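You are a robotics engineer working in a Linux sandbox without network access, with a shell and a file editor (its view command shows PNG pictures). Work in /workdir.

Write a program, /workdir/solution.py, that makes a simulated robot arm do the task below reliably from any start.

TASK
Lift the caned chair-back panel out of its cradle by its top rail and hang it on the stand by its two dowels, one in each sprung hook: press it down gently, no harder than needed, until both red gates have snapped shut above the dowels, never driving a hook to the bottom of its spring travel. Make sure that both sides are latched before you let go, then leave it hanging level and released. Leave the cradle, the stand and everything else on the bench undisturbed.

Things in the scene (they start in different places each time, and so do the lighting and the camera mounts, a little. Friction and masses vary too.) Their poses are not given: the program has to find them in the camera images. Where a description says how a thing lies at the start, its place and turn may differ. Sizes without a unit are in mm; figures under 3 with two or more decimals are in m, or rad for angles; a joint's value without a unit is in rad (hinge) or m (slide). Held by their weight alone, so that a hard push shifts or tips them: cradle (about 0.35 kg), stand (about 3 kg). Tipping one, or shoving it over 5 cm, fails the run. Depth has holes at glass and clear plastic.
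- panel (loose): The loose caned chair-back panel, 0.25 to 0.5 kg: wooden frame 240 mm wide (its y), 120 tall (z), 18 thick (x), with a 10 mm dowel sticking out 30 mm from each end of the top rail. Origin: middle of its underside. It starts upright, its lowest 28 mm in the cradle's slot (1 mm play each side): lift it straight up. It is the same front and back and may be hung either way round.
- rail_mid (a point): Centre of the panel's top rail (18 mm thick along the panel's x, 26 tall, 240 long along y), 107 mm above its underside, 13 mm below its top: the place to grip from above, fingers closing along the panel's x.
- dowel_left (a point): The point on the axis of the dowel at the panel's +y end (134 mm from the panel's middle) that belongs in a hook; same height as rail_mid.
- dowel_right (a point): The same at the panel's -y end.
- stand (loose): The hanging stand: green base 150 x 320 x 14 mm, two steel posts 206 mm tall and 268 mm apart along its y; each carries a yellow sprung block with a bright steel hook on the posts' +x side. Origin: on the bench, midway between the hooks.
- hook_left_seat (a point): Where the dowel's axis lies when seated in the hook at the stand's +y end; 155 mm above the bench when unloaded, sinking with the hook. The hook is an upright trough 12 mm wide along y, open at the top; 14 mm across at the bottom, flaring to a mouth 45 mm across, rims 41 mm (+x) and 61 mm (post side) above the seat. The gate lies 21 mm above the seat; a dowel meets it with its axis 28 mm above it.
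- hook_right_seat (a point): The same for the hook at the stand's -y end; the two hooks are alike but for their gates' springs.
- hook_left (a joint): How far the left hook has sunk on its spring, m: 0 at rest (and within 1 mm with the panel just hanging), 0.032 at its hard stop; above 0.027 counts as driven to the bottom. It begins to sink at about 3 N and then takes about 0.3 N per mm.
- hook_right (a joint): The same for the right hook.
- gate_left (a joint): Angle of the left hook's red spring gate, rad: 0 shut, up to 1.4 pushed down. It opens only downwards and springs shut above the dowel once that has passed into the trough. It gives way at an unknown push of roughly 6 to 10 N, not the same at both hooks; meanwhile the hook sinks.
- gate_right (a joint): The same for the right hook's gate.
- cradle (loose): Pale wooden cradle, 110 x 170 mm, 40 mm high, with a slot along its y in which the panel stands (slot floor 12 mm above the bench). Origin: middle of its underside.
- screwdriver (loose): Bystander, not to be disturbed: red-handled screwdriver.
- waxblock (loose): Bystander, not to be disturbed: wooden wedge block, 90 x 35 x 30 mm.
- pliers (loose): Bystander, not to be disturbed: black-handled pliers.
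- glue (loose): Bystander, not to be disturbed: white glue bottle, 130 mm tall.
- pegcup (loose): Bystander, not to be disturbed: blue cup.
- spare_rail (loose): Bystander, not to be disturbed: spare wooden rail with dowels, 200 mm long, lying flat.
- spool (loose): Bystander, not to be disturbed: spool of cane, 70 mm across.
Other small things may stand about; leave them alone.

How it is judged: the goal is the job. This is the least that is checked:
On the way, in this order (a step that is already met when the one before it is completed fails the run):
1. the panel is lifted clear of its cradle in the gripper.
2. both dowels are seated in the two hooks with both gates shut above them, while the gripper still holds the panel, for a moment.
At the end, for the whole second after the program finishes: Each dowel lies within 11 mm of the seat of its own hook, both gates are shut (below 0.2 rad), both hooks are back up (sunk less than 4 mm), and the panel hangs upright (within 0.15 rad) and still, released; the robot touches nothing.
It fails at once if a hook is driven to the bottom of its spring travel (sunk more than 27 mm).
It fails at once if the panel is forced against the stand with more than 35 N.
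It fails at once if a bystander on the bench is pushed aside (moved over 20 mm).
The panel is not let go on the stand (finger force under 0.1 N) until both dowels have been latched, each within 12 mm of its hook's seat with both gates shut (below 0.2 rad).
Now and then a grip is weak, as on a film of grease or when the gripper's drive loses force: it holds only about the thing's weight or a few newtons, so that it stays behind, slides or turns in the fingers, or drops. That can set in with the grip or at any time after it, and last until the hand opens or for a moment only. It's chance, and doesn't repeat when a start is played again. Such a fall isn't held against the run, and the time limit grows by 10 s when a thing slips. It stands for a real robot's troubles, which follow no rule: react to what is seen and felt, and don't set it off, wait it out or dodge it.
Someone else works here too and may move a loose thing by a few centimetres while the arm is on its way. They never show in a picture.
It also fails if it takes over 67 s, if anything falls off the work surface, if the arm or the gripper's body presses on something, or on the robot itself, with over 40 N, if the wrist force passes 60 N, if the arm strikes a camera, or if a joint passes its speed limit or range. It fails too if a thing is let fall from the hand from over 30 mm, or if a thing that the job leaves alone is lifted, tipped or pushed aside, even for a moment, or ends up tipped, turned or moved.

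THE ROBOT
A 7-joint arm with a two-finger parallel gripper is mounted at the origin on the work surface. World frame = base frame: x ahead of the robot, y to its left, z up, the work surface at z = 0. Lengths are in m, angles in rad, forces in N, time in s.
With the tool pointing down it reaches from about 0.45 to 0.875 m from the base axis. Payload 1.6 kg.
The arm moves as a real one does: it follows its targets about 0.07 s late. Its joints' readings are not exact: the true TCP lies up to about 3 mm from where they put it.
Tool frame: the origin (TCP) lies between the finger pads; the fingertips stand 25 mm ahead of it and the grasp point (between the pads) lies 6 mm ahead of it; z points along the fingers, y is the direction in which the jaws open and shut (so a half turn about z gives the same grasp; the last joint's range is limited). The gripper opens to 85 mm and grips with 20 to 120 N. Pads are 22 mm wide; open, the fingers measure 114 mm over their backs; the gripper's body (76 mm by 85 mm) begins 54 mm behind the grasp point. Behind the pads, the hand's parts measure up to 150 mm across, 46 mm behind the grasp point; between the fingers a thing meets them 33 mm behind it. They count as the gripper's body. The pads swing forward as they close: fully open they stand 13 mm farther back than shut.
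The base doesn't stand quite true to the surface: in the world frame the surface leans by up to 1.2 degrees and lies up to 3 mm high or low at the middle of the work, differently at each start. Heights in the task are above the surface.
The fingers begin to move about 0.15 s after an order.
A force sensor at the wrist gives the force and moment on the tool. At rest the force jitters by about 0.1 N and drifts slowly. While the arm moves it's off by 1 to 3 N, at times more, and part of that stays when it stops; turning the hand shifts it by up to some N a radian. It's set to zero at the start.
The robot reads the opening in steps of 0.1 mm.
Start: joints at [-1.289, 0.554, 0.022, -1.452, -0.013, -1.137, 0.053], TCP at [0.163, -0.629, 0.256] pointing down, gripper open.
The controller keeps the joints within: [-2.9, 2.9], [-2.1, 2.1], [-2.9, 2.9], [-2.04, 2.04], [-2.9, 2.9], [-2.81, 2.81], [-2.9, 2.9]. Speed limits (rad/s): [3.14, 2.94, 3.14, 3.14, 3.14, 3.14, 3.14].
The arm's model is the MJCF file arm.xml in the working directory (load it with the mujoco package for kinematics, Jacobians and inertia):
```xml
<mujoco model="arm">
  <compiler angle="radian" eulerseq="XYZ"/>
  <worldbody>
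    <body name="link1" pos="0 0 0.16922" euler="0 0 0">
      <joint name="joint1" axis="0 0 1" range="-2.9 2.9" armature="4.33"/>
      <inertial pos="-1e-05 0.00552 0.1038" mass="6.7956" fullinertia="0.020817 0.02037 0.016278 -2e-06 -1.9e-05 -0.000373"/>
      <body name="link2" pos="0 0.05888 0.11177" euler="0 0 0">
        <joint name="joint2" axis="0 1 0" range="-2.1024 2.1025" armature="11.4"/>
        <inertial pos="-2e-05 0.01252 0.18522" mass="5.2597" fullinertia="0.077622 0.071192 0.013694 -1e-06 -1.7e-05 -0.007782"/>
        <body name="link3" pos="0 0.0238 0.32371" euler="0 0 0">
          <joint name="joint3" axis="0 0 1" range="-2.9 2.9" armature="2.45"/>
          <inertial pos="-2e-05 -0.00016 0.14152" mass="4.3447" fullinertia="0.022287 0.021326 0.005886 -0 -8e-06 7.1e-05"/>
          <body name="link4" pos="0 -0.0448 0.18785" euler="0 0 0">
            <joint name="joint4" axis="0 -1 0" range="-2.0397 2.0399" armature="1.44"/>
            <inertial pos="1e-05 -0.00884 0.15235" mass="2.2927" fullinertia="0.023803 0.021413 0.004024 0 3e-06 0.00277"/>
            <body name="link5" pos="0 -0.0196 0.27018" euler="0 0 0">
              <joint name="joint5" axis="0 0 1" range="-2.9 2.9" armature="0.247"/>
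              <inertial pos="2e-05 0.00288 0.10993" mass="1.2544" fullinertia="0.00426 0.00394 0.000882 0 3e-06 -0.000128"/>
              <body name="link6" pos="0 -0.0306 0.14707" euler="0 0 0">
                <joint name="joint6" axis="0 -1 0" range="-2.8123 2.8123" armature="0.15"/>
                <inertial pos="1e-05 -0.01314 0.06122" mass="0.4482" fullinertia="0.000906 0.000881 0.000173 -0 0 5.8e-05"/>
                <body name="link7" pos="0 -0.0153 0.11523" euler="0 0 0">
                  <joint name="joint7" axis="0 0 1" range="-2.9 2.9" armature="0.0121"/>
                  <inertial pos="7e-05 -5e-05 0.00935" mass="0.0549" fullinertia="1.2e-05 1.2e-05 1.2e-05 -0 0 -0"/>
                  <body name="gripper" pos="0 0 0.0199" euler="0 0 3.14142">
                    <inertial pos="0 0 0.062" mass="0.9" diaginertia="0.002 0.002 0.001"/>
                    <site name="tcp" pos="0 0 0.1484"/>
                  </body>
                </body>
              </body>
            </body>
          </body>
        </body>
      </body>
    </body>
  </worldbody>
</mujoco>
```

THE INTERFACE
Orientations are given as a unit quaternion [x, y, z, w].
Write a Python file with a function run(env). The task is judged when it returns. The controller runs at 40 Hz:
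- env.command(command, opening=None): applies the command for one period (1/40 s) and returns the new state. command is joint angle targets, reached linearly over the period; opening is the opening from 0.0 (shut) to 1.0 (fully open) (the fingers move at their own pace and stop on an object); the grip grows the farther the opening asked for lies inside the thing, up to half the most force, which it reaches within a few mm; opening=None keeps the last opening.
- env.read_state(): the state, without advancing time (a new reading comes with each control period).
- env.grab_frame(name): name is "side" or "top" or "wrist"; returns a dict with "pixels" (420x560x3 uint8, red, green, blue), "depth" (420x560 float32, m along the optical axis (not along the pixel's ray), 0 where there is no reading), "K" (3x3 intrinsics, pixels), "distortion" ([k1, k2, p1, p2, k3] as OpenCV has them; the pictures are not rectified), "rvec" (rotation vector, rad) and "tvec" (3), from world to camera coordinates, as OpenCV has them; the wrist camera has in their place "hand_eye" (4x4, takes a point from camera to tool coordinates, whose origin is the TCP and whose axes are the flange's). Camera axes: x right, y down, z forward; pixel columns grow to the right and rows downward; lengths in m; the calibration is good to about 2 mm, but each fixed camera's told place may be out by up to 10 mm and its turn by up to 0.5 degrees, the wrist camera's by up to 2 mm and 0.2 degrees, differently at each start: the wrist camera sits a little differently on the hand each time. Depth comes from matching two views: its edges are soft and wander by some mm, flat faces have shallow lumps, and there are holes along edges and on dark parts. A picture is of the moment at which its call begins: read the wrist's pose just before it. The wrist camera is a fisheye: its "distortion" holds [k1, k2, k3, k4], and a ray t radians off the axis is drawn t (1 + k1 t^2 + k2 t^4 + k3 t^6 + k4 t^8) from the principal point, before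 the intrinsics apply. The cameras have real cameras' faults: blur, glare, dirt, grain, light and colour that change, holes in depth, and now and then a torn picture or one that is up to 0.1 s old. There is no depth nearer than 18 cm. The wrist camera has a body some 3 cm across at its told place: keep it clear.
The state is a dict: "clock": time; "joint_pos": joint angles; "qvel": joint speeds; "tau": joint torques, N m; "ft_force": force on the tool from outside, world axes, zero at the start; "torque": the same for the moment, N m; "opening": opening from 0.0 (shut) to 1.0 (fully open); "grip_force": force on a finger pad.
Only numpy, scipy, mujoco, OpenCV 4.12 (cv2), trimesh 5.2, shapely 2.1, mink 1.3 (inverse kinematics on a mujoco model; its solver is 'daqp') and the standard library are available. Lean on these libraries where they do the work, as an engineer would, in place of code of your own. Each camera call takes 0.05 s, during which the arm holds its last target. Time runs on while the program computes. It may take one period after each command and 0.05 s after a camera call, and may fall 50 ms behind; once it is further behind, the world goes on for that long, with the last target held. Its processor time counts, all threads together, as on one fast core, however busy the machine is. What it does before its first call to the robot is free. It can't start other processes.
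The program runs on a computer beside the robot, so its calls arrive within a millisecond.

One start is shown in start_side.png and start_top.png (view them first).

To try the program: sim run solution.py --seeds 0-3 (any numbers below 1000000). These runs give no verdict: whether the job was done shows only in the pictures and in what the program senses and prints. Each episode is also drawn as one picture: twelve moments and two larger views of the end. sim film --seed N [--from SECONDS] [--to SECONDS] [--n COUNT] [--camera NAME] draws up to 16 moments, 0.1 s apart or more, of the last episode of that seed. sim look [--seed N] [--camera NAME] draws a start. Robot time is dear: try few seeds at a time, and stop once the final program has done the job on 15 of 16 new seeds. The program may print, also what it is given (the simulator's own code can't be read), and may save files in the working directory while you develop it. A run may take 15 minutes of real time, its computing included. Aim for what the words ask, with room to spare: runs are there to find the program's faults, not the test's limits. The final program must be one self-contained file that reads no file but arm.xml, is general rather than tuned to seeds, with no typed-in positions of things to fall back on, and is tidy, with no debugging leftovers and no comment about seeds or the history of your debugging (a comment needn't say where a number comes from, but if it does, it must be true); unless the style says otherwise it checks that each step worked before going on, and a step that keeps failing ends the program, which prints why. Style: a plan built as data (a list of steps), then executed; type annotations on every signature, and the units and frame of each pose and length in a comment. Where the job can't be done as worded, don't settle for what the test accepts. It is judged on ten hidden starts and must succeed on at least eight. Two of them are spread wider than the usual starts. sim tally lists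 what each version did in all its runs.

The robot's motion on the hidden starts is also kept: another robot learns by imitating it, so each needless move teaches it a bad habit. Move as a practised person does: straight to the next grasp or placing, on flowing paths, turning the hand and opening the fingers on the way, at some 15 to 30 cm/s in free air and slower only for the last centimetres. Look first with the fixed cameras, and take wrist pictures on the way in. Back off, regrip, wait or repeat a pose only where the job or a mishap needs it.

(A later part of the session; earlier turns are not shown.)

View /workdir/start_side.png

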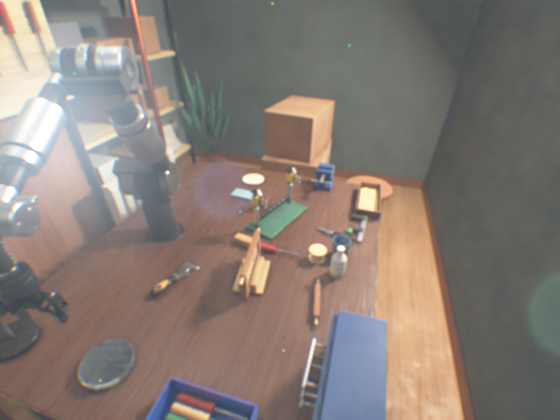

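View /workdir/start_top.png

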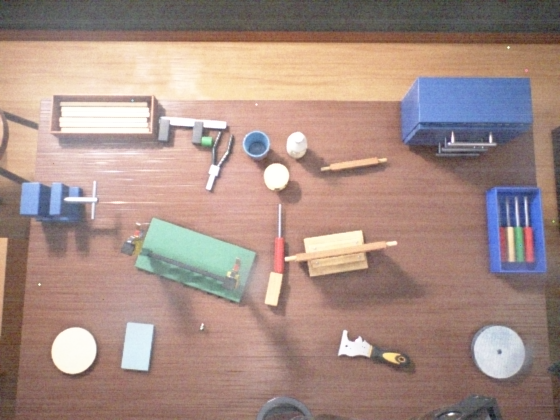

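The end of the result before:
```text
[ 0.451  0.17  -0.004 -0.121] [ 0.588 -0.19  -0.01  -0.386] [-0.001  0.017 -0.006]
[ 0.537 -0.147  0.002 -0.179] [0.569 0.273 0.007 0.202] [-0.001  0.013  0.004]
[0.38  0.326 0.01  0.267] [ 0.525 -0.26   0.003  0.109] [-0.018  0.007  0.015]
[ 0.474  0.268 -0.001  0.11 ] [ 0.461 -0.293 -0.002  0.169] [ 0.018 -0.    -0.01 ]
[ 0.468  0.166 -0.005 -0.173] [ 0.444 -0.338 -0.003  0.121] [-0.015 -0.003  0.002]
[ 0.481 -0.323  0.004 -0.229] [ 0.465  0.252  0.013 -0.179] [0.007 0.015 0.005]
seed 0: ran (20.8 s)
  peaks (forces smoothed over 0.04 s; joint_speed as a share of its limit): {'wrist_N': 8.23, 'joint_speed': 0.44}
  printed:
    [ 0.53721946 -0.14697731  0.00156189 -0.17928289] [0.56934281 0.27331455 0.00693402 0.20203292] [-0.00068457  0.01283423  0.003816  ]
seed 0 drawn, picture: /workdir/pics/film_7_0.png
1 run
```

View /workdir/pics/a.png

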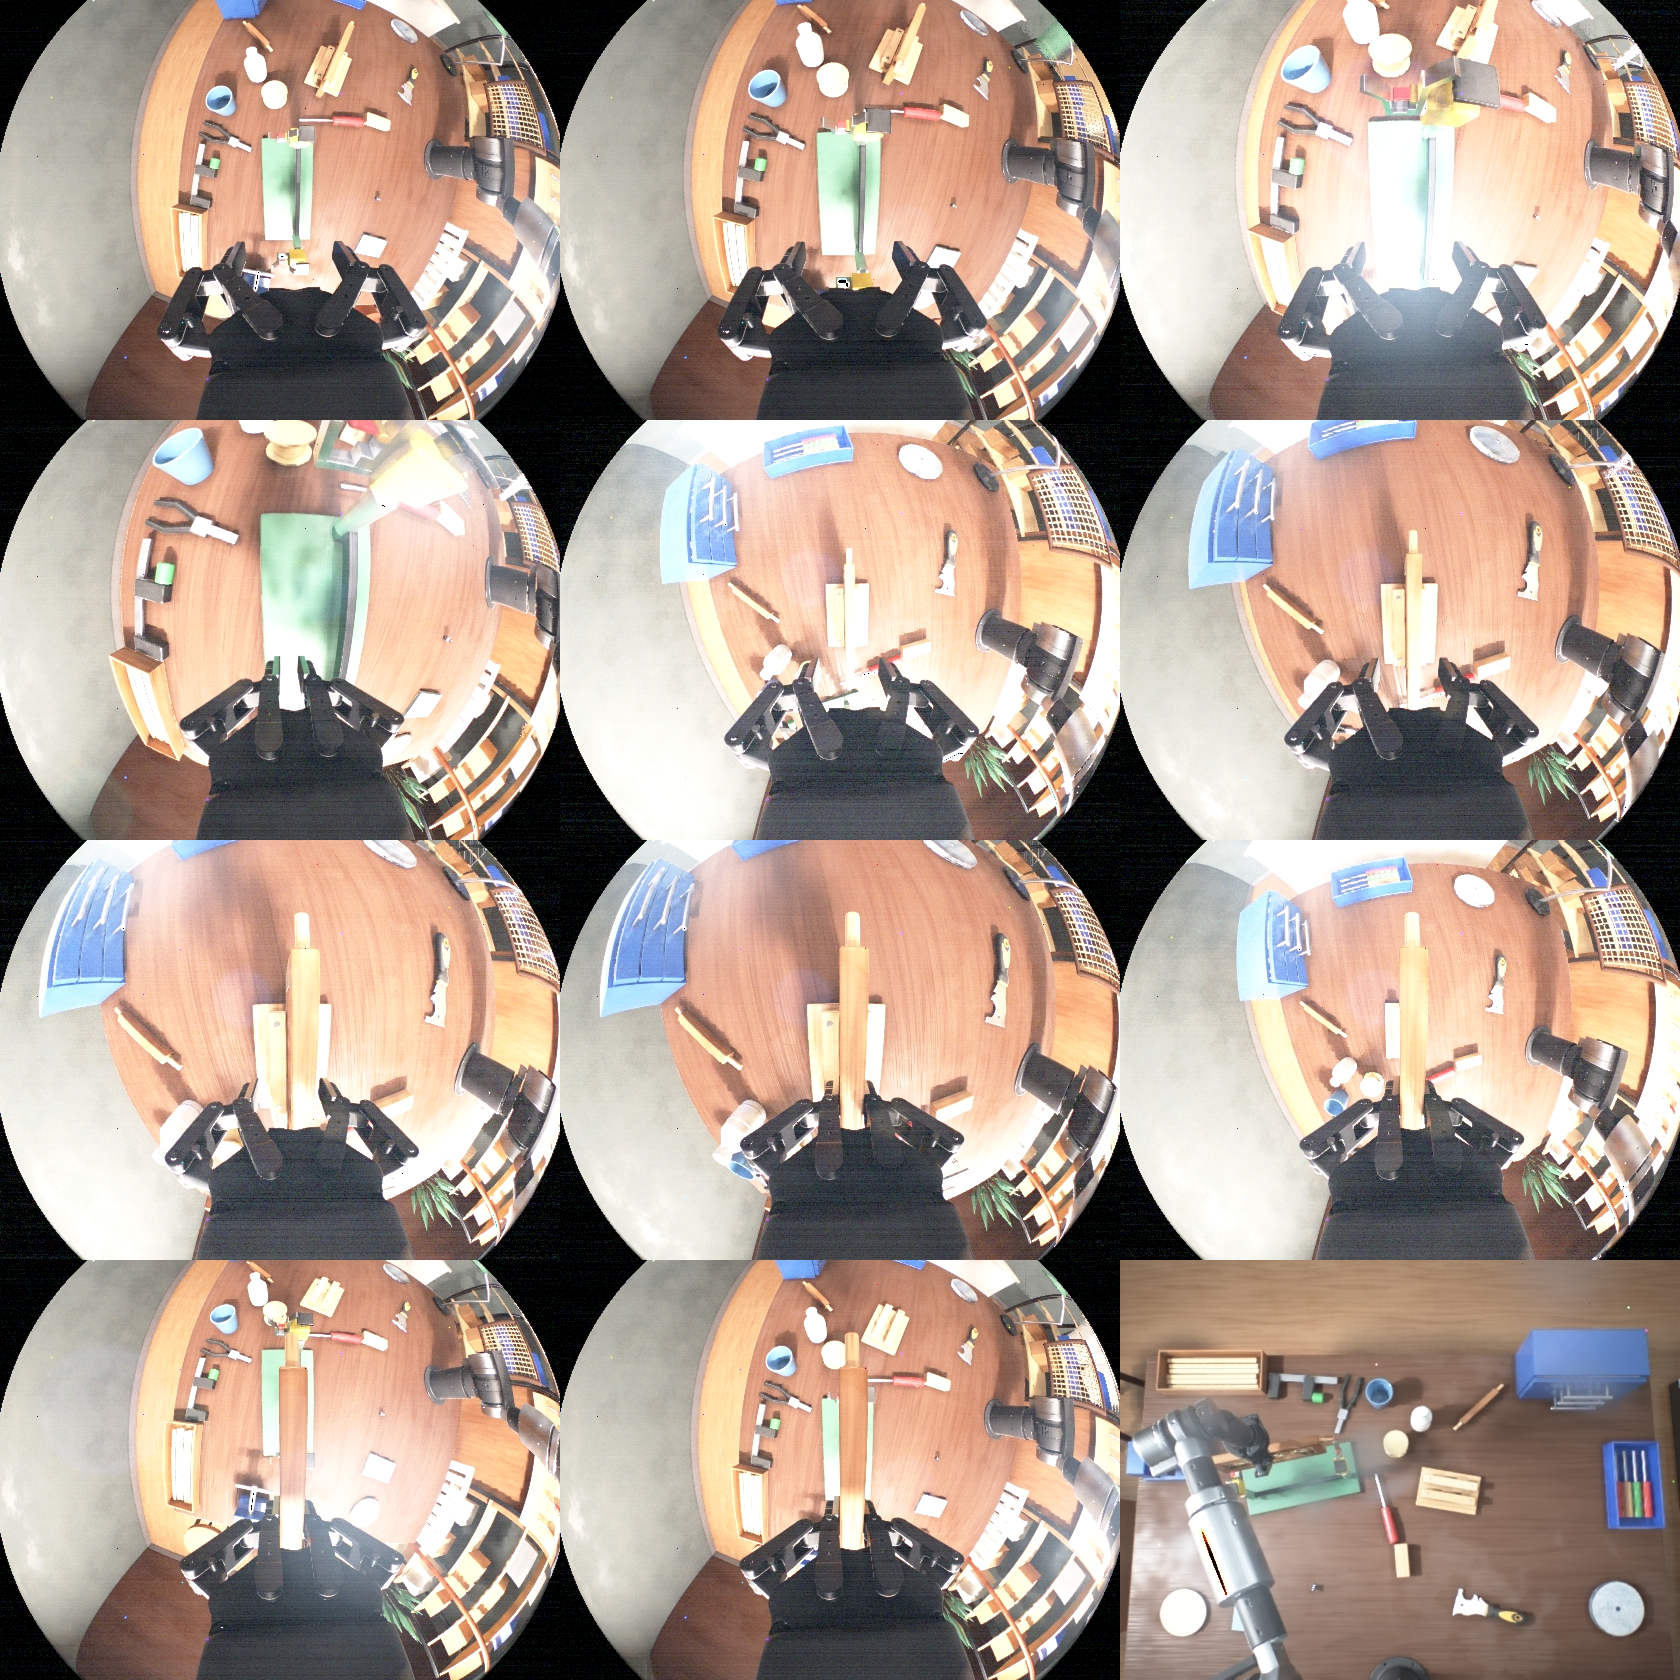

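```bash
cd /workdir; cat > dev/v2.py <<'E'
import pickle,cv2,numpy as np
d=pickle.load(open('data/survey_0.00365.pkl','rb'))
F={f['tag']:f for f in d['frames']}
def crop(t,x,y,w,h,s): return cv2.resize(F[t]['pixels'][y:y+h,x:x+w,::-1],None,fx=s,fy=s,interpolation=cv2.INTER_CUBIC)
F['t0']=d['top']
cv2.imwrite('pics/a.png',np.vstack([np.hstack([crop('s_in',230,40,160,110,5),crop('s_in2',310,0,160,110,5)]),np.hstack([crop('s_lo',220,80,160,110,5),crop('t0',315,195,160,110,5)]),np.hstack([crop('s_hi',220,190,160,110,5),crop('t0',100,170,160,110,5)])]))
def wc(f):
    v,u=np.mgrid[:420,:560];K=f['K'];x=(u-K[0][2])/K[0][0];y=(v-K[1][2])/K[1][1];r=np.hypot(x,y);k=f['distortion']
    t=np.linspace(0,1.7,500);th=np.interp(r,t*(1+k[0]*t**2+k[1]*t**4+k[2]*t**6+k[3]*t**8),t)
    s=np.tan(np.minimum(th,1.4))/r;z=f['depth'];T=f['T']@f['hand_eye']
    return np.stack([x*s*z,y*s*z,z],-1)@T[:3,:3].T+T[:3,3],(z>0)&(th<1.4)
a=[]
for f in d['frames'][:11]:
    P,ok=wc(f);c=d['c'];h=P[...,2]-P[...,:2]@c[:2]-c[2]
    p=P[ok&(np.linalg.norm(P[...,:2]-f['T'][:2,3],axis=-1)<.4)]
    for tol in(.03,.01,.005,.003):
        A=np.c_[p[:,:2]-[.55,0],np.ones(len(p))];m=abs(A@c-p[:,2])<tol
        c=np.linalg.lstsq(A[m],p[m,2],rcond=None)[0]
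    print(f['tag'],c.round(4),(A@c-p[:,2])[m].std().round(4),m.mean())
    im=cv2.applyColorMap(np.clip((h+.02)/.24*255,0,255).astype('u1'),cv2.COLORMAP_TURBO);im[~ok]=0;a.append(im)
cv2.imwrite('pics/b.png',np.vstack([np.hstack([cv2.resize(a[j][60:300,140:420],None,fx=2,fy=2,interpolation=0) for j in i]) for i in [(0,1,2),(4,5,6),(8,9,10)]]))
E
python dev/v2.py
```

View /workdir/pics/a.png

View /workdir/pics/b.png

View /workdir/pics/film_7_0.png

```text
s_hi [0.0048 0.0136 0.003 ] 0.0013 0.608900474231337
s_lo [0.0047 0.0137 0.0033] 0.0011 0.6178159348170832
s_in [0.0047 0.0143 0.0036] 0.0009 0.5918175795053003
s_in2 [0.0043 0.0142 0.0038] 0.0008 0.5964907045447764
p_hi [0.0051 0.0105 0.0038] 0.0012 0.8119598475495196
p_lo [0.0053 0.0107 0.0043] 0.001 0.863945265864634
p_at [0.0053 0.0109 0.0046] 0.0008 0.9375097885669538
p_grip [0.0054 0.0111 0.0047] 0.0008 0.9212320574162679
p_up [0.005  0.0106 0.0036] 0.0013 0.7871201561193197
h_far [0.0074 0.0153 0.0029] 0.0013 0.6076528744049798
h_hi [0.0053 0.0144 0.003 ] 0.0013 0.6789395256426176
```

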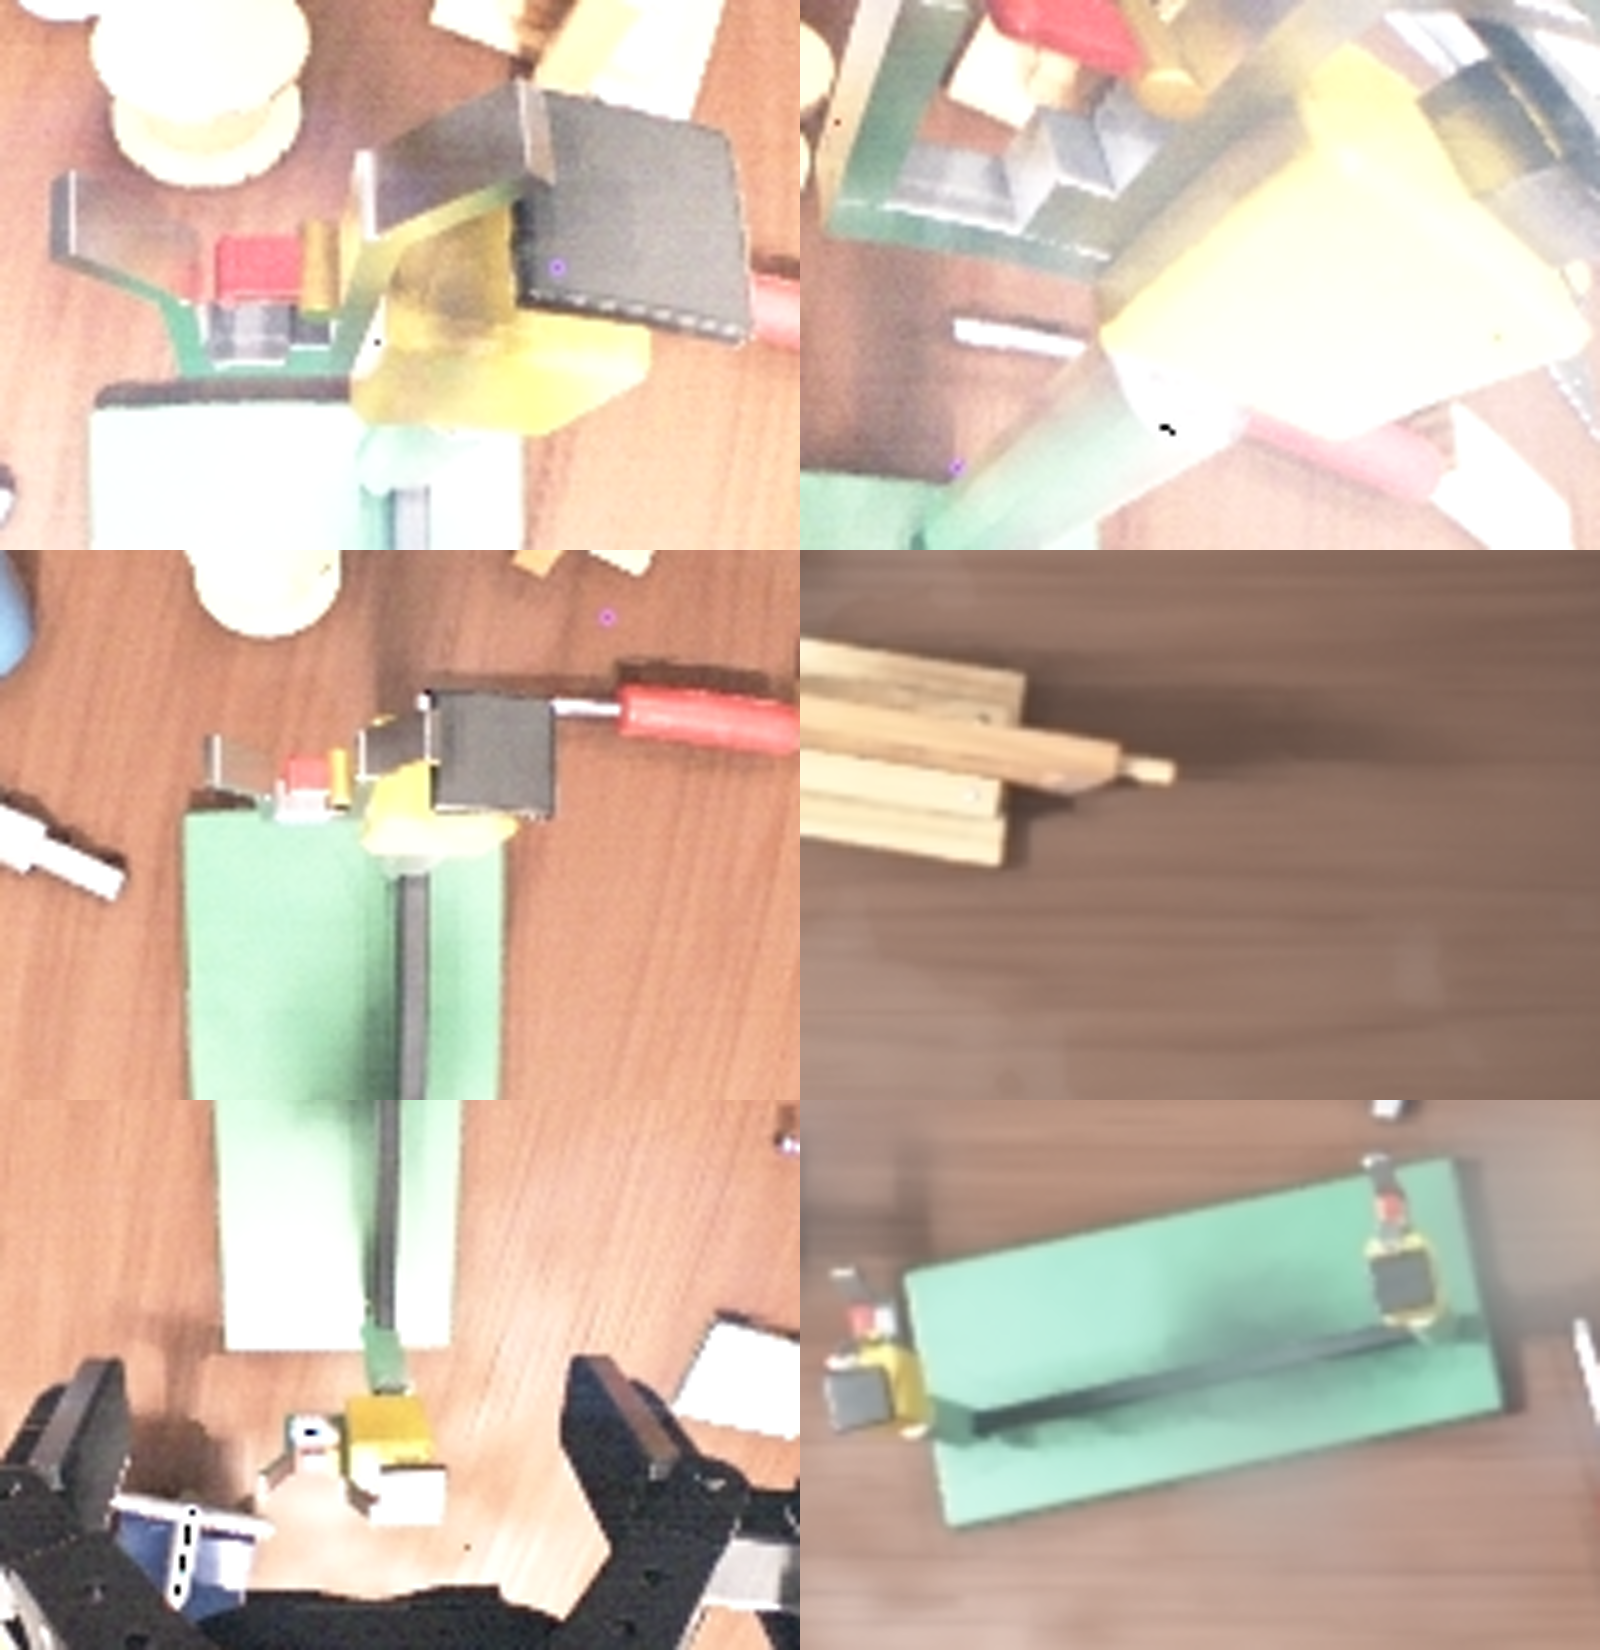

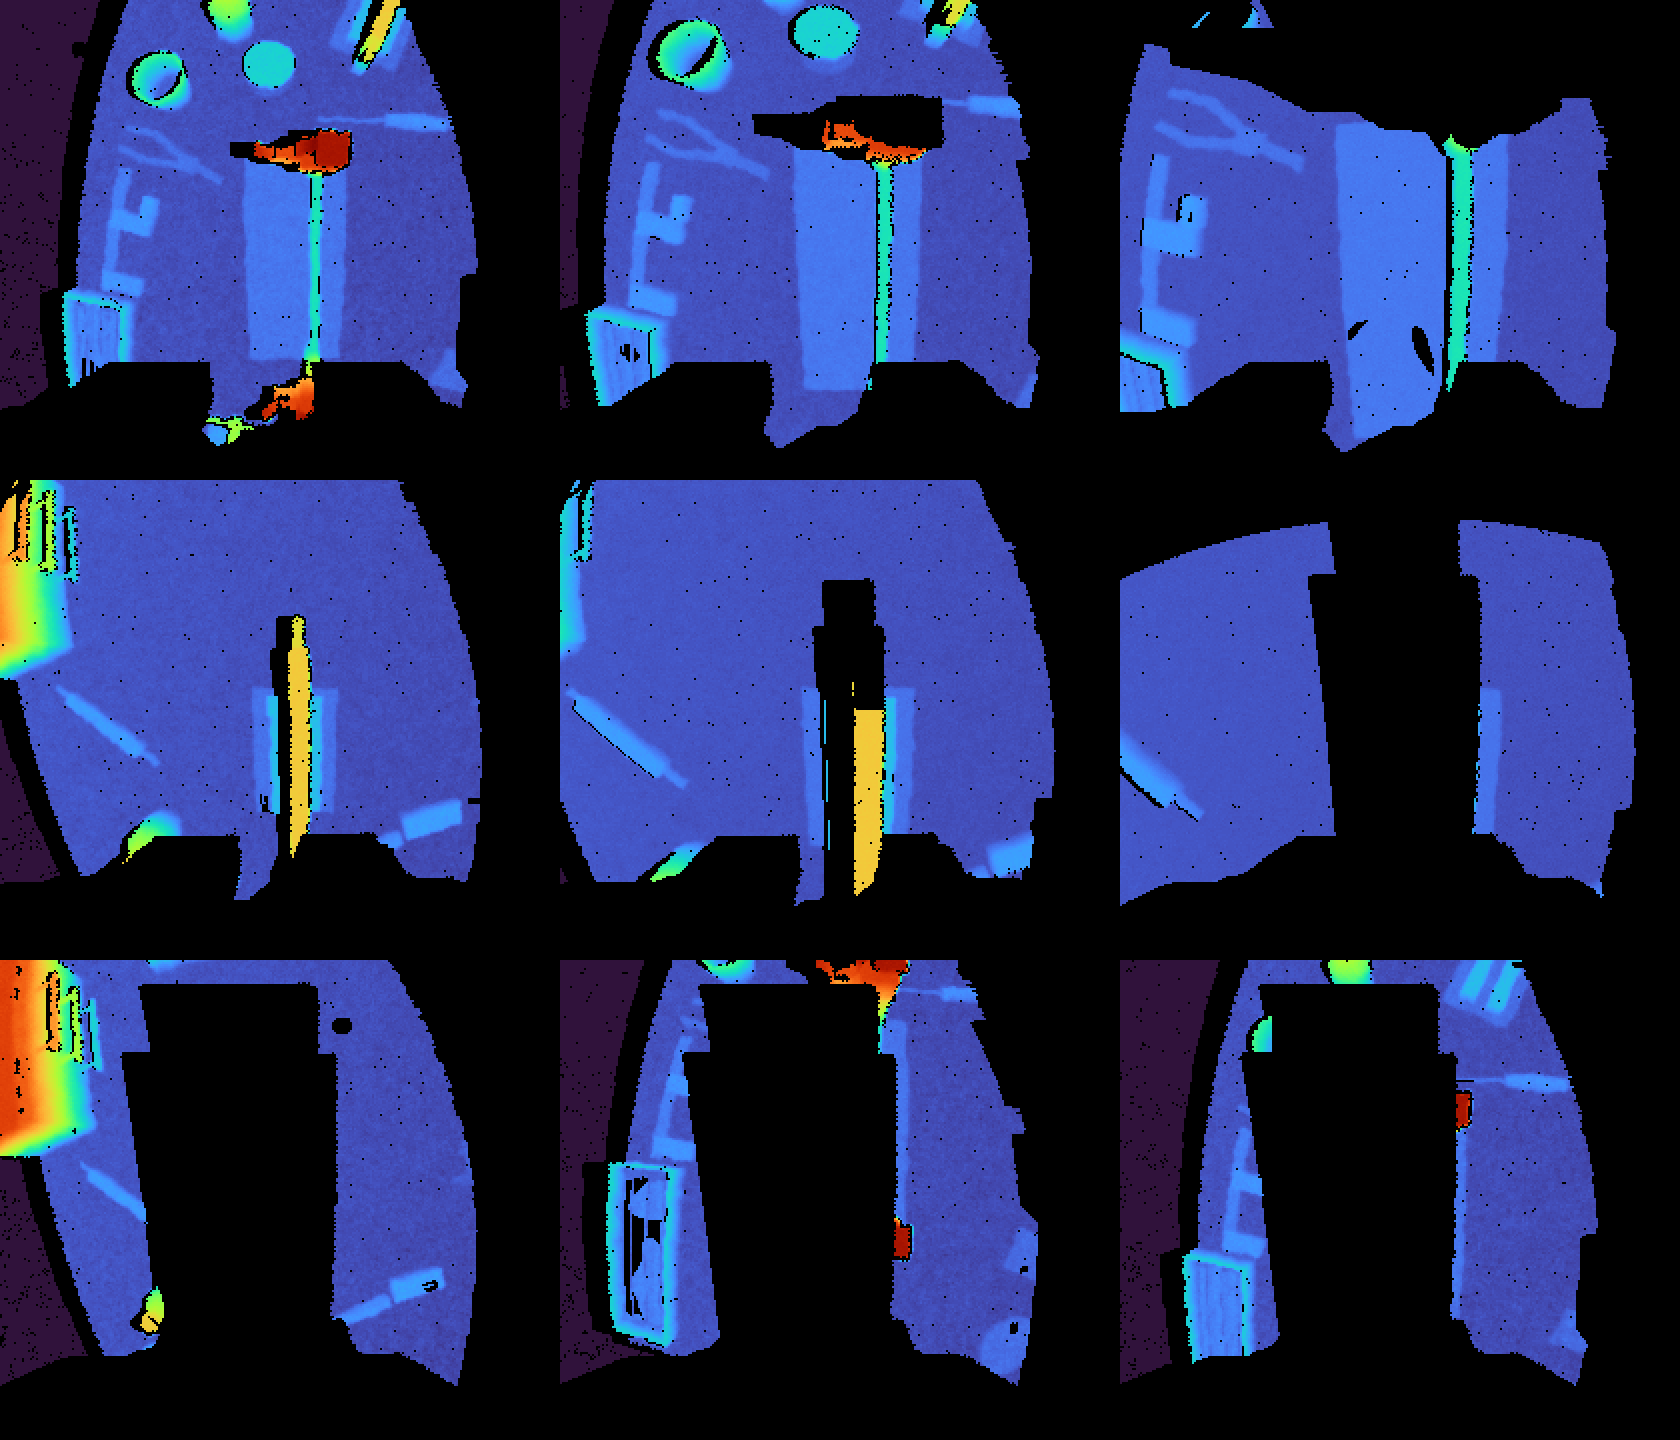

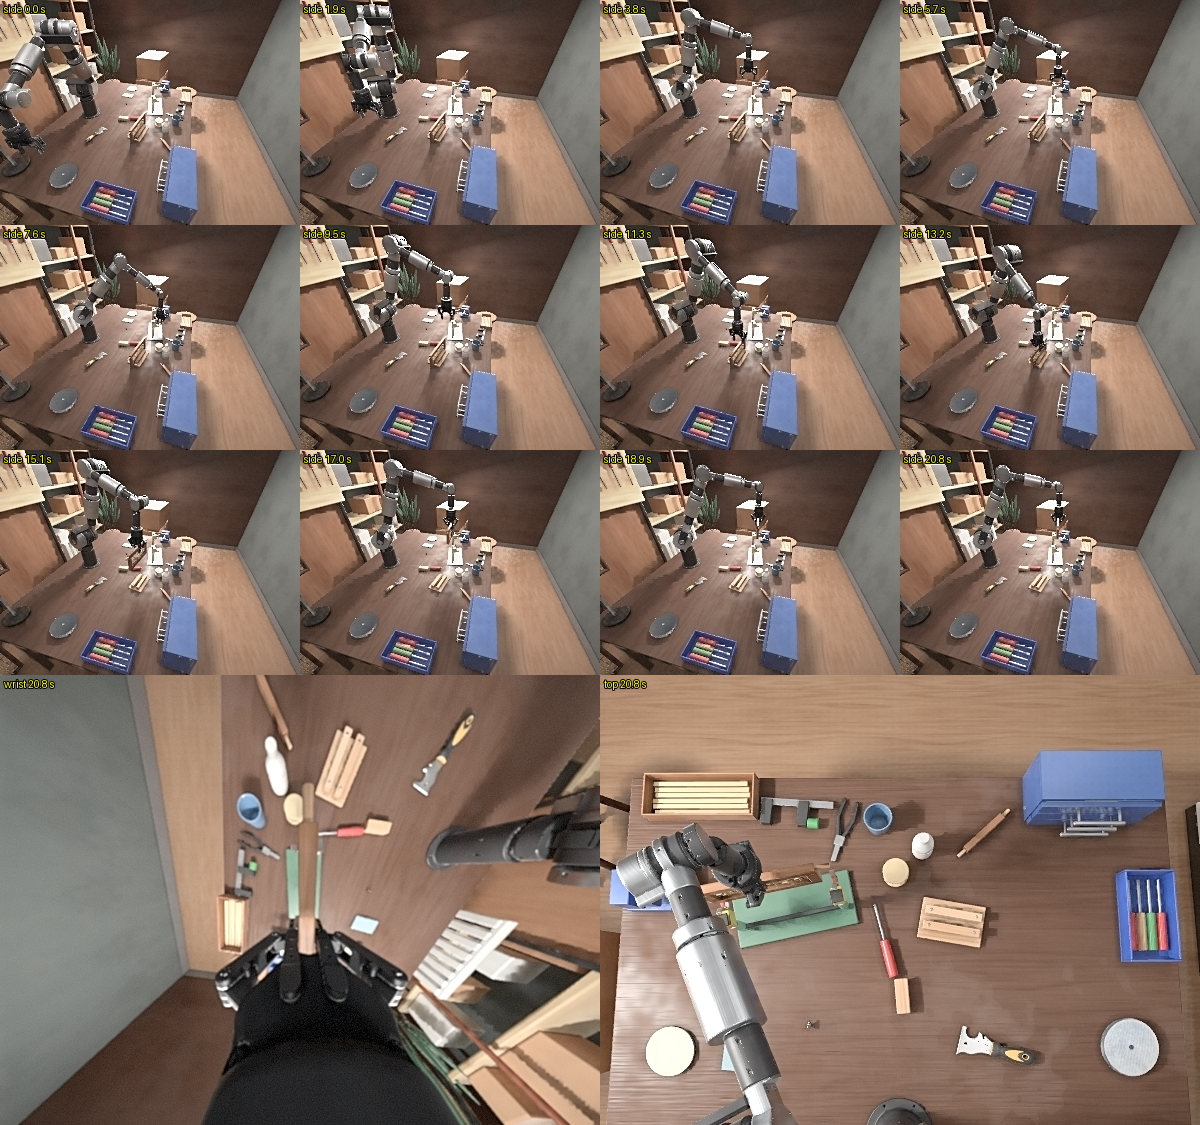

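```bash
cd /workdir; cat > dev/geo.py <<'E'
import pickle,cv2,numpy as np
from scipy.spatial.transform import Rotation as Rot
from scipy.optimize import least_squares
np.set_printoptions(precision=4,suppress=True,linewidth=160)
d=pickle.load(open('data/survey_0.00365.pkl','rb'))
F={f['tag']:f for f in d['frames']}
def proj(f,P):
    T=np.linalg.inv(f['T']@f['hand_eye']);p=P@T[:3,:3].T+T[:3,3]
    return cv2.fisheye.projectPoints(p.reshape(1,-1,3),np.zeros(3),np.zeros(3),np.array(f['K']),np.array(f['distortion']))[0].reshape(*P.shape[:-1],2)
c=np.array([.0047,.0138,.0034])
def pose(x):
    R=Rot.from_rotvec([c[1],-c[0],0])*Rot.from_euler('z',x[2]);return R.as_matrix(),np.array([x[0],x[1],c@[x[0]-.55,x[1],1]])
obs=[('s_lo',(220+187/5-.5,80+(816-550)/5-.5),(.075,-.16)),('s_hi',(220+227/5-.5,190+250/5-.5),(.075,.16)),('s_hi',(220+448/5-.5,190+248/5-.5),(-.075,.16)),('s_in',(230+92/5-.5,40+409/5-.5),(.075,-.16))]
def res(x):
    R,t=pose(x);return np.concatenate([proj(F[k],np.array([[*p,.014]])@R.T+t)[0]-uv for k,uv,p in obs])
r=least_squares(res,d['stand'][[0,1,3]]);print(r.x,r.fun)
R,t=pose(r.x)
rows=[]
for z in(.177,.196,.212):
    row=[]
    for k in('s_hi','s_lo','s_in'):
        y,x=np.mgrid[-.17:-.10:.0002,-.07:.04:.0002]
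        uv=proj(F[k],np.stack([x,y,0*x+z],-1)@R.T+t).astype('f4')
        im=cv2.remap(F[k]['pixels'][...,::-1].copy(),uv[...,0],uv[...,1],cv2.INTER_CUBIC)
        im[::50,::3]=0;im[::3,::50]=0;im[:,350]=(255,0,0);im[180]=(255,0,0);cv2.putText(im,f'{k} {z}',(5,20),0,.6,(0,0,0),2);row.append(im)
    rows.append(np.hstack(row))
cv2.imwrite('pics/a.png',np.vstack(rows))
for k in ('s_hi','s_lo','s_in','h_hi'):
    f=F[k];v,u=np.nonzero(f['depth']>0);n=cv2.fisheye.undistortPoints(np.c_[u,v][None].astype('f8'),np.array(f['K']),np.array(f['distortion']))[0]
    T=f['T']@f['hand_eye'];P=((np.c_[n,np.ones(len(n))]*f['depth'][v,u,None])@T[:3,:3].T+T[:3,3]-t)@R
    m=(abs(P[:,1])<.1)&(abs(P[:,0])<.07)&(P[:,2]>.04)&(P[:,2]<.1)
    if m.any():print(k,'bar',np.percentile(P[m],[3,50,97],axis=0).T[[0,2]].ravel())
    m=(abs(P[:,1]+.134)<.008)&(abs(P[:,0]+.04)<.008)&(P[:,2]>.19)
    if m.any():print(k,'cap',np.median(P[m],0))
    m=(abs(P[:,1])<.1)&(abs(P[:,0]-.03)<.03)
    if m.any():print(k,'base',np.median(P[m],0))
L=d['log']
for l in L[::12]: print('%.2f'%l['clock'],l['T'][:3,3],(l['T'][:3,3]-l['cmd'][:3,3])*1e3,l['ft_force'].round(2),l['torque'].round(3),'%.3f %.1f'%(l['opening'],l['grip_force']))
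E
python dev/geo.py; python -c "import matplotlib; print(matplotlib.__version__)"
```

View /workdir/pics/a.png

```text
[0.5761 0.2832 0.2062] [-0.1995 -0.6015 -0.2798  0.0992  0.2923  0.0364  0.1526  0.4065]
s_hi bar [-0.032  -0.0243 -0.0189  0.0422  0.0575  0.0609]
s_hi cap [-0.0343 -0.1347  0.2057]
s_hi base [ 0.0293 -0.0054  0.0137]
s_lo bar [-0.0315 -0.0244 -0.0189  0.0485  0.0595  0.0618]
s_lo base [ 0.0298 -0.0091  0.0141]
s_in bar [-0.0319 -0.0236 -0.019   0.0467  0.06    0.0617]
s_in base [ 0.0305 -0.0152  0.0144]
h_hi cap [-0.0341 -0.1347  0.2029]
0.07 [ 0.1633 -0.6292  0.2562] [-0.0132 -0.0087 -0.4034] [-0.01  0.04 -0.15] [ 0.006 -0.002  0.008] 1.000 0.0
0.38 [ 0.1627 -0.6294  0.2883] [ -0.5302  -0.2608 -12.9553] [-0.56  0.72  0.7 ] [-0.006 -0.     0.009] 1.000 0.0
0.68 [ 0.1631 -0.63    0.3371] [-0.243  -0.9155  0.8889] [-0.34  0.14  1.2 ] [ 0.001 -0.008 -0.008] 1.000 0.0
0.97 [ 0.1682 -0.618   0.3354] [-3.0388 -5.8476 -1.4461] [-0.44 -0.45 -0.41] [-0.019  0.018  0.011] 1.000 0.0
1.27 [ 0.1862 -0.5802  0.338 ] [ -5.0221 -10.4921  -0.2126] [-0.34 -0.34 -0.01] [-0.006  0.015 -0.004] 1.000 0.0
1.57 [ 0.214  -0.5207  0.3402] [ -7.0342 -14.5396  -0.1757] [-0.31  0.01 -0.14] [-0.017 -0.009 -0.001] 1.000 0.0
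1.88 [ 0.2499 -0.4438  0.343 ] [ -8.7272 -17.6585  -0.0823] [ 0.23 -0.28  0.01] [-0.004  0.007 -0.013] 1.000 0.0
2.17 [ 0.2916 -0.3543  0.3463] [-10.0648 -19.9162   0.0585] [-0.76 -0.09 -0.03] [-0.016  0.004 -0.014] 1.000 0.0
2.48 [ 0.3375 -0.2568  0.3498] [-10.7085 -21.5134   0.2669] [-0.43  0.23 -0.21] [-0.008 -0.004 -0.   ] 1.000 0.0
2.77 [ 0.3846 -0.1552  0.353 ] [-11.4284 -21.7527  -0.0718] [ 0.69  0.44 -1.34] [-0.005  0.007  0.002] 1.000 0.0
3.08 [ 0.4317 -0.0547  0.357 ] [-11.2663 -21.1209   0.5693] [0.16 0.83 0.51] [0.018 0.007 0.008] 1.000 0.0
3.38 [0.4765 0.0404 0.3601] [-10.3093 -19.3457   0.5775] [-0.31 -0.48 -0.45] [ 0.002 -0.009 -0.012] 1.000 0.0
3.67 [0.5165 0.1255 0.3629] [ -8.9169 -16.4842   0.5952] [-0.45 -0.23 -0.14] [ 0.005  0.004 -0.002] 1.000 0.0
3.98 [0.5496 0.196  0.3652] [ -7.1082 -12.5849   0.6224] [ 0.    0.   -0.14] [ 0.026 -0.014 -0.01 ] 1.000 0.0
4.28 [0.5735 0.2472 0.3668] [-4.8722 -7.7174  0.5974] [0.41 0.08 0.34] [ 0.025 -0.015  0.011] 1.000 0.0
4.58 [0.5869 0.2743 0.3671] [-1.5547 -2.0817  0.1931] [ 0.24  0.36 -0.33] [ 0.024 -0.013  0.004] 1.000 0.0
4.88 [0.5887 0.2773 0.3668] [-0.2743 -0.0287 -0.1173] [ 0.04 -0.1  -0.08] [0.005 0.005 0.002] 1.000 0.0
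5.22 [0.5893 0.2776 0.3435] [ 0.357   0.2891 15.9414] [ 0.78 -0.68  0.4 ] [-0.003 -0.006  0.013] 1.000 0.0
5.53 [0.5885 0.2772 0.2822] [-0.4517 -0.114   4.8414] [ 0.01 -0.24 -0.52] [ 0.001 -0.02  -0.006] 1.000 0.0
5.88 [0.5888 0.2774 0.2767] [-0.1544  0.0373  0.2953] [ 0.09 -0.06  0.08] [ 0.017 -0.003  0.003] 1.000 0.0
6.17 [0.5897 0.2778 0.2393] [ 0.7141  0.486  18.6445] [-0.39 -0.23  1.19] [-0.    -0.016 -0.   ] 1.000 0.0
6.47 [0.5883 0.2771 0.1774] [-0.5977 -0.1922  0.4439] [-0.24  0.16 -1.19] [ 0.014 -0.006  0.007] 1.000 0.0
6.83 [0.5889 0.2774 0.1773] [-1.1036 -0.9961  3.3412] [-0.05 -0.11  0.09] [ 0.005  0.014 -0.004] 1.000 0.0
7.12 [0.6027 0.2905 0.1403] [-3.5884 -4.3468 11.2456] [-0.25  0.25  0.55] [0.001 0.005 0.004] 0.649 0.0
7.42 [0.6135 0.3024 0.1038] [-0.8264 -0.5279 -3.1302] [ 0.07  0.17 -0.95] [ 0.014 -0.019 -0.009] 0.201 0.0
7.78 [0.614  0.3027 0.1101] [ 1.3233  1.4441 -9.9325] [ 0.4   0.42 -1.55] [ 0.042 -0.027  0.005] 0.199 0.0
8.07 [0.6026 0.2937 0.1925] [  2.1261   4.7316 -23.7636] [ 0.11  0.98 -0.42] [ 0.009 -0.006 -0.007] 0.660 0.0
8.38 [0.5907 0.2813 0.2947] [ 1.1283  3.3727 -7.3257] [-0.31 -0.83  0.98] [ 0.002  0.023 -0.007] 0.700 0.0
8.68 [0.5871 0.2679 0.3057] [ 0.6141 10.9513 -0.9645] [ 0.39  0.5  -0.91] [ 0.071 -0.02   0.001] 0.700 0.0
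8.97 [0.5792 0.2006 0.3053] [ 2.0343 19.7176 -0.4621] [ 0.24 -0.38  0.81] [ 0.037 -0.022  0.004] 0.700 0.0
9.28 [0.5667 0.0979 0.3047] [ 2.4627 23.4165  0.2873] [ 0.74 -0.05  0.34] [ 0.01  -0.024  0.   ] 0.700 0.0
9.57 [ 0.553  -0.013   0.3036] [ 2.0816 21.2246  0.5745] [ 1.4  -0.51 -0.32] [-0.022 -0.027  0.007] 0.700 0.0
9.88 [ 0.5409 -0.1042  0.3025] [ 0.0392 13.0532  0.5221] [ 0.43 -0.59  0.04] [-0.041 -0.028 -0.006] 0.700 0.0
10.18 [ 0.5363 -0.1476  0.3016] [-0.8949 -0.5861  0.0006] [ 1.06 -0.97 -0.04] [-0.074 -0.027  0.007] 0.700 0.0
10.53 [ 0.5369 -0.1476  0.3016] [-0.3649 -0.6613  4.2952] [ 0.69 -0.34  0.37] [-0.008  0.008  0.01 ] 0.700 0.0
10.82 [ 0.5377 -0.1472  0.25  ] [ 0.4524 -0.2017 16.825 ] [ 0.95 -1.41 -0.26] [-0.023 -0.049  0.   ] 0.700 0.0
11.12 [ 0.5365 -0.1468  0.1996] [-0.7566  0.1778 -1.9993] [ 0.83 -0.57 -1.05] [-0.022 -0.024 -0.002] 0.700 0.0
11.47 [ 0.538  -0.1471  0.2017] [ 0.8036 -0.1571  5.1907] [ 1.17 -0.45 -0.06] [-0.019 -0.038  0.012] 0.700 0.0
11.78 [ 0.5374 -0.1468  0.1678] [0.1766 0.1709 9.7236] [ 1.07 -0.81  0.38] [ 0.008 -0.048  0.014] 0.700 0.0
12.07 [ 0.5368 -0.1467  0.1244] [-0.3987  0.3143  4.7675] [ 1.31 -0.18 -0.51] [-0.014 -0.05   0.007] 0.700 0.0
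12.38 [ 0.537  -0.1467  0.1138] [-0.229   0.2906 -0.7619] [ 0.85 -0.18 -0.28] [-0.005 -0.021 -0.008] 0.700 0.0
12.72 [ 0.5372 -0.1467  0.1145] [-0.0132  0.2337 -0.02  ] [ 1.09 -0.23 -0.05] [-0.007 -0.04  -0.007] 0.589 0.0
13.03 [ 0.5368 -0.1468  0.1147] [-0.3966  0.1673  0.1788] [-0.39  0.48 -0.38] [-0.242  0.325 -0.005] 0.205 57.7
13.32 [ 0.5373 -0.147   0.1146] [0.0868 0.0148 0.0409] [ 2.12  0.41 -2.39] [ 0.45  -0.206 -0.032] 0.202 66.8
13.62 [ 0.5374 -0.1471  0.1146] [ 0.1919 -0.0767  0.087 ] [ 0.78 -1.89 -3.22] [ 0.25  -0.084 -0.068] 0.202 66.9
13.97 [ 0.5372 -0.147   0.117 ] [ 0.0202 -0.0532 -5.5437] [  0.33  -0.66 -10.36] [-1.665 -0.055 -0.076] 0.202 67.2
14.28 [ 0.5371 -0.1468  0.1544] [ -0.0914   0.1452 -11.1056] [ 1.13 -0.74 -4.81] [-0.026 -0.023 -0.001] 0.202 64.0
14.57 [ 0.5372 -0.1469  0.2161] [ -0.0486   0.1071 -13.4174] [ 1.11 -0.65 -4.3 ] [-0.014 -0.038  0.002] 0.202 64.0
14.88 [ 0.5371 -0.1469  0.2839] [ -0.1212   0.1188 -11.9278] [ 1.08 -0.96 -4.84] [-0.015 -0.023  0.003] 0.202 64.0
15.18 [ 0.537  -0.1469  0.3391] [-0.1978  0.1078 -6.7082] [ 1.06 -0.02 -3.72] [-0.028 -0.017  0.001] 0.202 64.0
15.47 [ 0.5373 -0.1469  0.362 ] [0.0374 0.0541 0.4307] [ 1.19 -0.45 -4.07] [-0.019 -0.057 -0.001] 0.202 64.0
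15.82 [ 0.5371 -0.1468  0.362 ] [-0.1961 -2.9989  0.3895] [ 0.8  -1.23 -4.51] [-0.113  0.015  0.001] 0.202 64.0
16.12 [ 0.5384 -0.1137  0.3614] [ -0.6215 -13.5044  -0.6482] [ 1.4  -1.03 -4.66] [-0.083 -0.03   0.001] 0.202 64.0
16.43 [ 0.5411 -0.0381  0.3628] [ -0.9591 -20.0816   0.0438] [ 0.06 -1.78 -4.11] [-0.075 -0.021 -0.01 ] 0.202 64.0
16.73 [0.5443 0.0634 0.3645] [ -1.7331 -23.6737   0.716 ] [ 0.76  0.69 -4.45] [-0.034 -0.027 -0.007] 0.202 64.0
17.02 [0.5486 0.1756 0.3656] [ -1.7648 -23.8029   0.7617] [ 0.32  0.06 -3.34] [-0.013 -0.015  0.004] 0.202 64.0
17.32 [0.5526 0.2829 0.3663] [ -1.7062 -20.4011   0.5407] [-0.23  0.6  -4.42] [ 0.014 -0.011 -0.008] 0.202 64.0
17.62 [0.5557 0.3692 0.3666] [ -1.5581 -13.5882   0.0213] [ 0.47  1.38 -5.05] [ 0.065 -0.011 -0.011] 0.202 64.0
17.93 [0.5576 0.419  0.3663] [-1.1999 -3.4652 -0.6143] [ 0.1   1.27 -4.18] [ 0.093 -0.002  0.008] 0.202 64.0
18.23 [0.5582 0.4247 0.3664] [-0.6641  0.3982 -0.5488] [ 0.16 -0.05 -4.15] [ 0.008 -0.013  0.001] 0.202 64.0
18.57 [0.5661 0.3849 0.3656] [-5.9136 24.8995 -1.3272] [-0.88  1.64 -4.31] [ 0.128  0.013 -0.002] 0.202 64.0
18.88 [0.587  0.2849 0.3691] [-1.8185  6.8652  2.1836] [ 0.48 -1.4  -4.41] [-0.268 -0.056  0.001] 0.202 64.0
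19.23 [0.5889 0.2774 0.3672] [0.0067 0.05   0.2566] [ 0.03  0.29 -4.15] [-0.007 -0.017  0.001] 0.202 64.0
Traceback (most recent call last):
  File "<string>", line 1, in <module>
    import matplotlib; print(matplotlib.__version__)
    ^^^^^^^^^^^^^^^^^
ModuleNotFoundError: No module named 'matplotlib'
```

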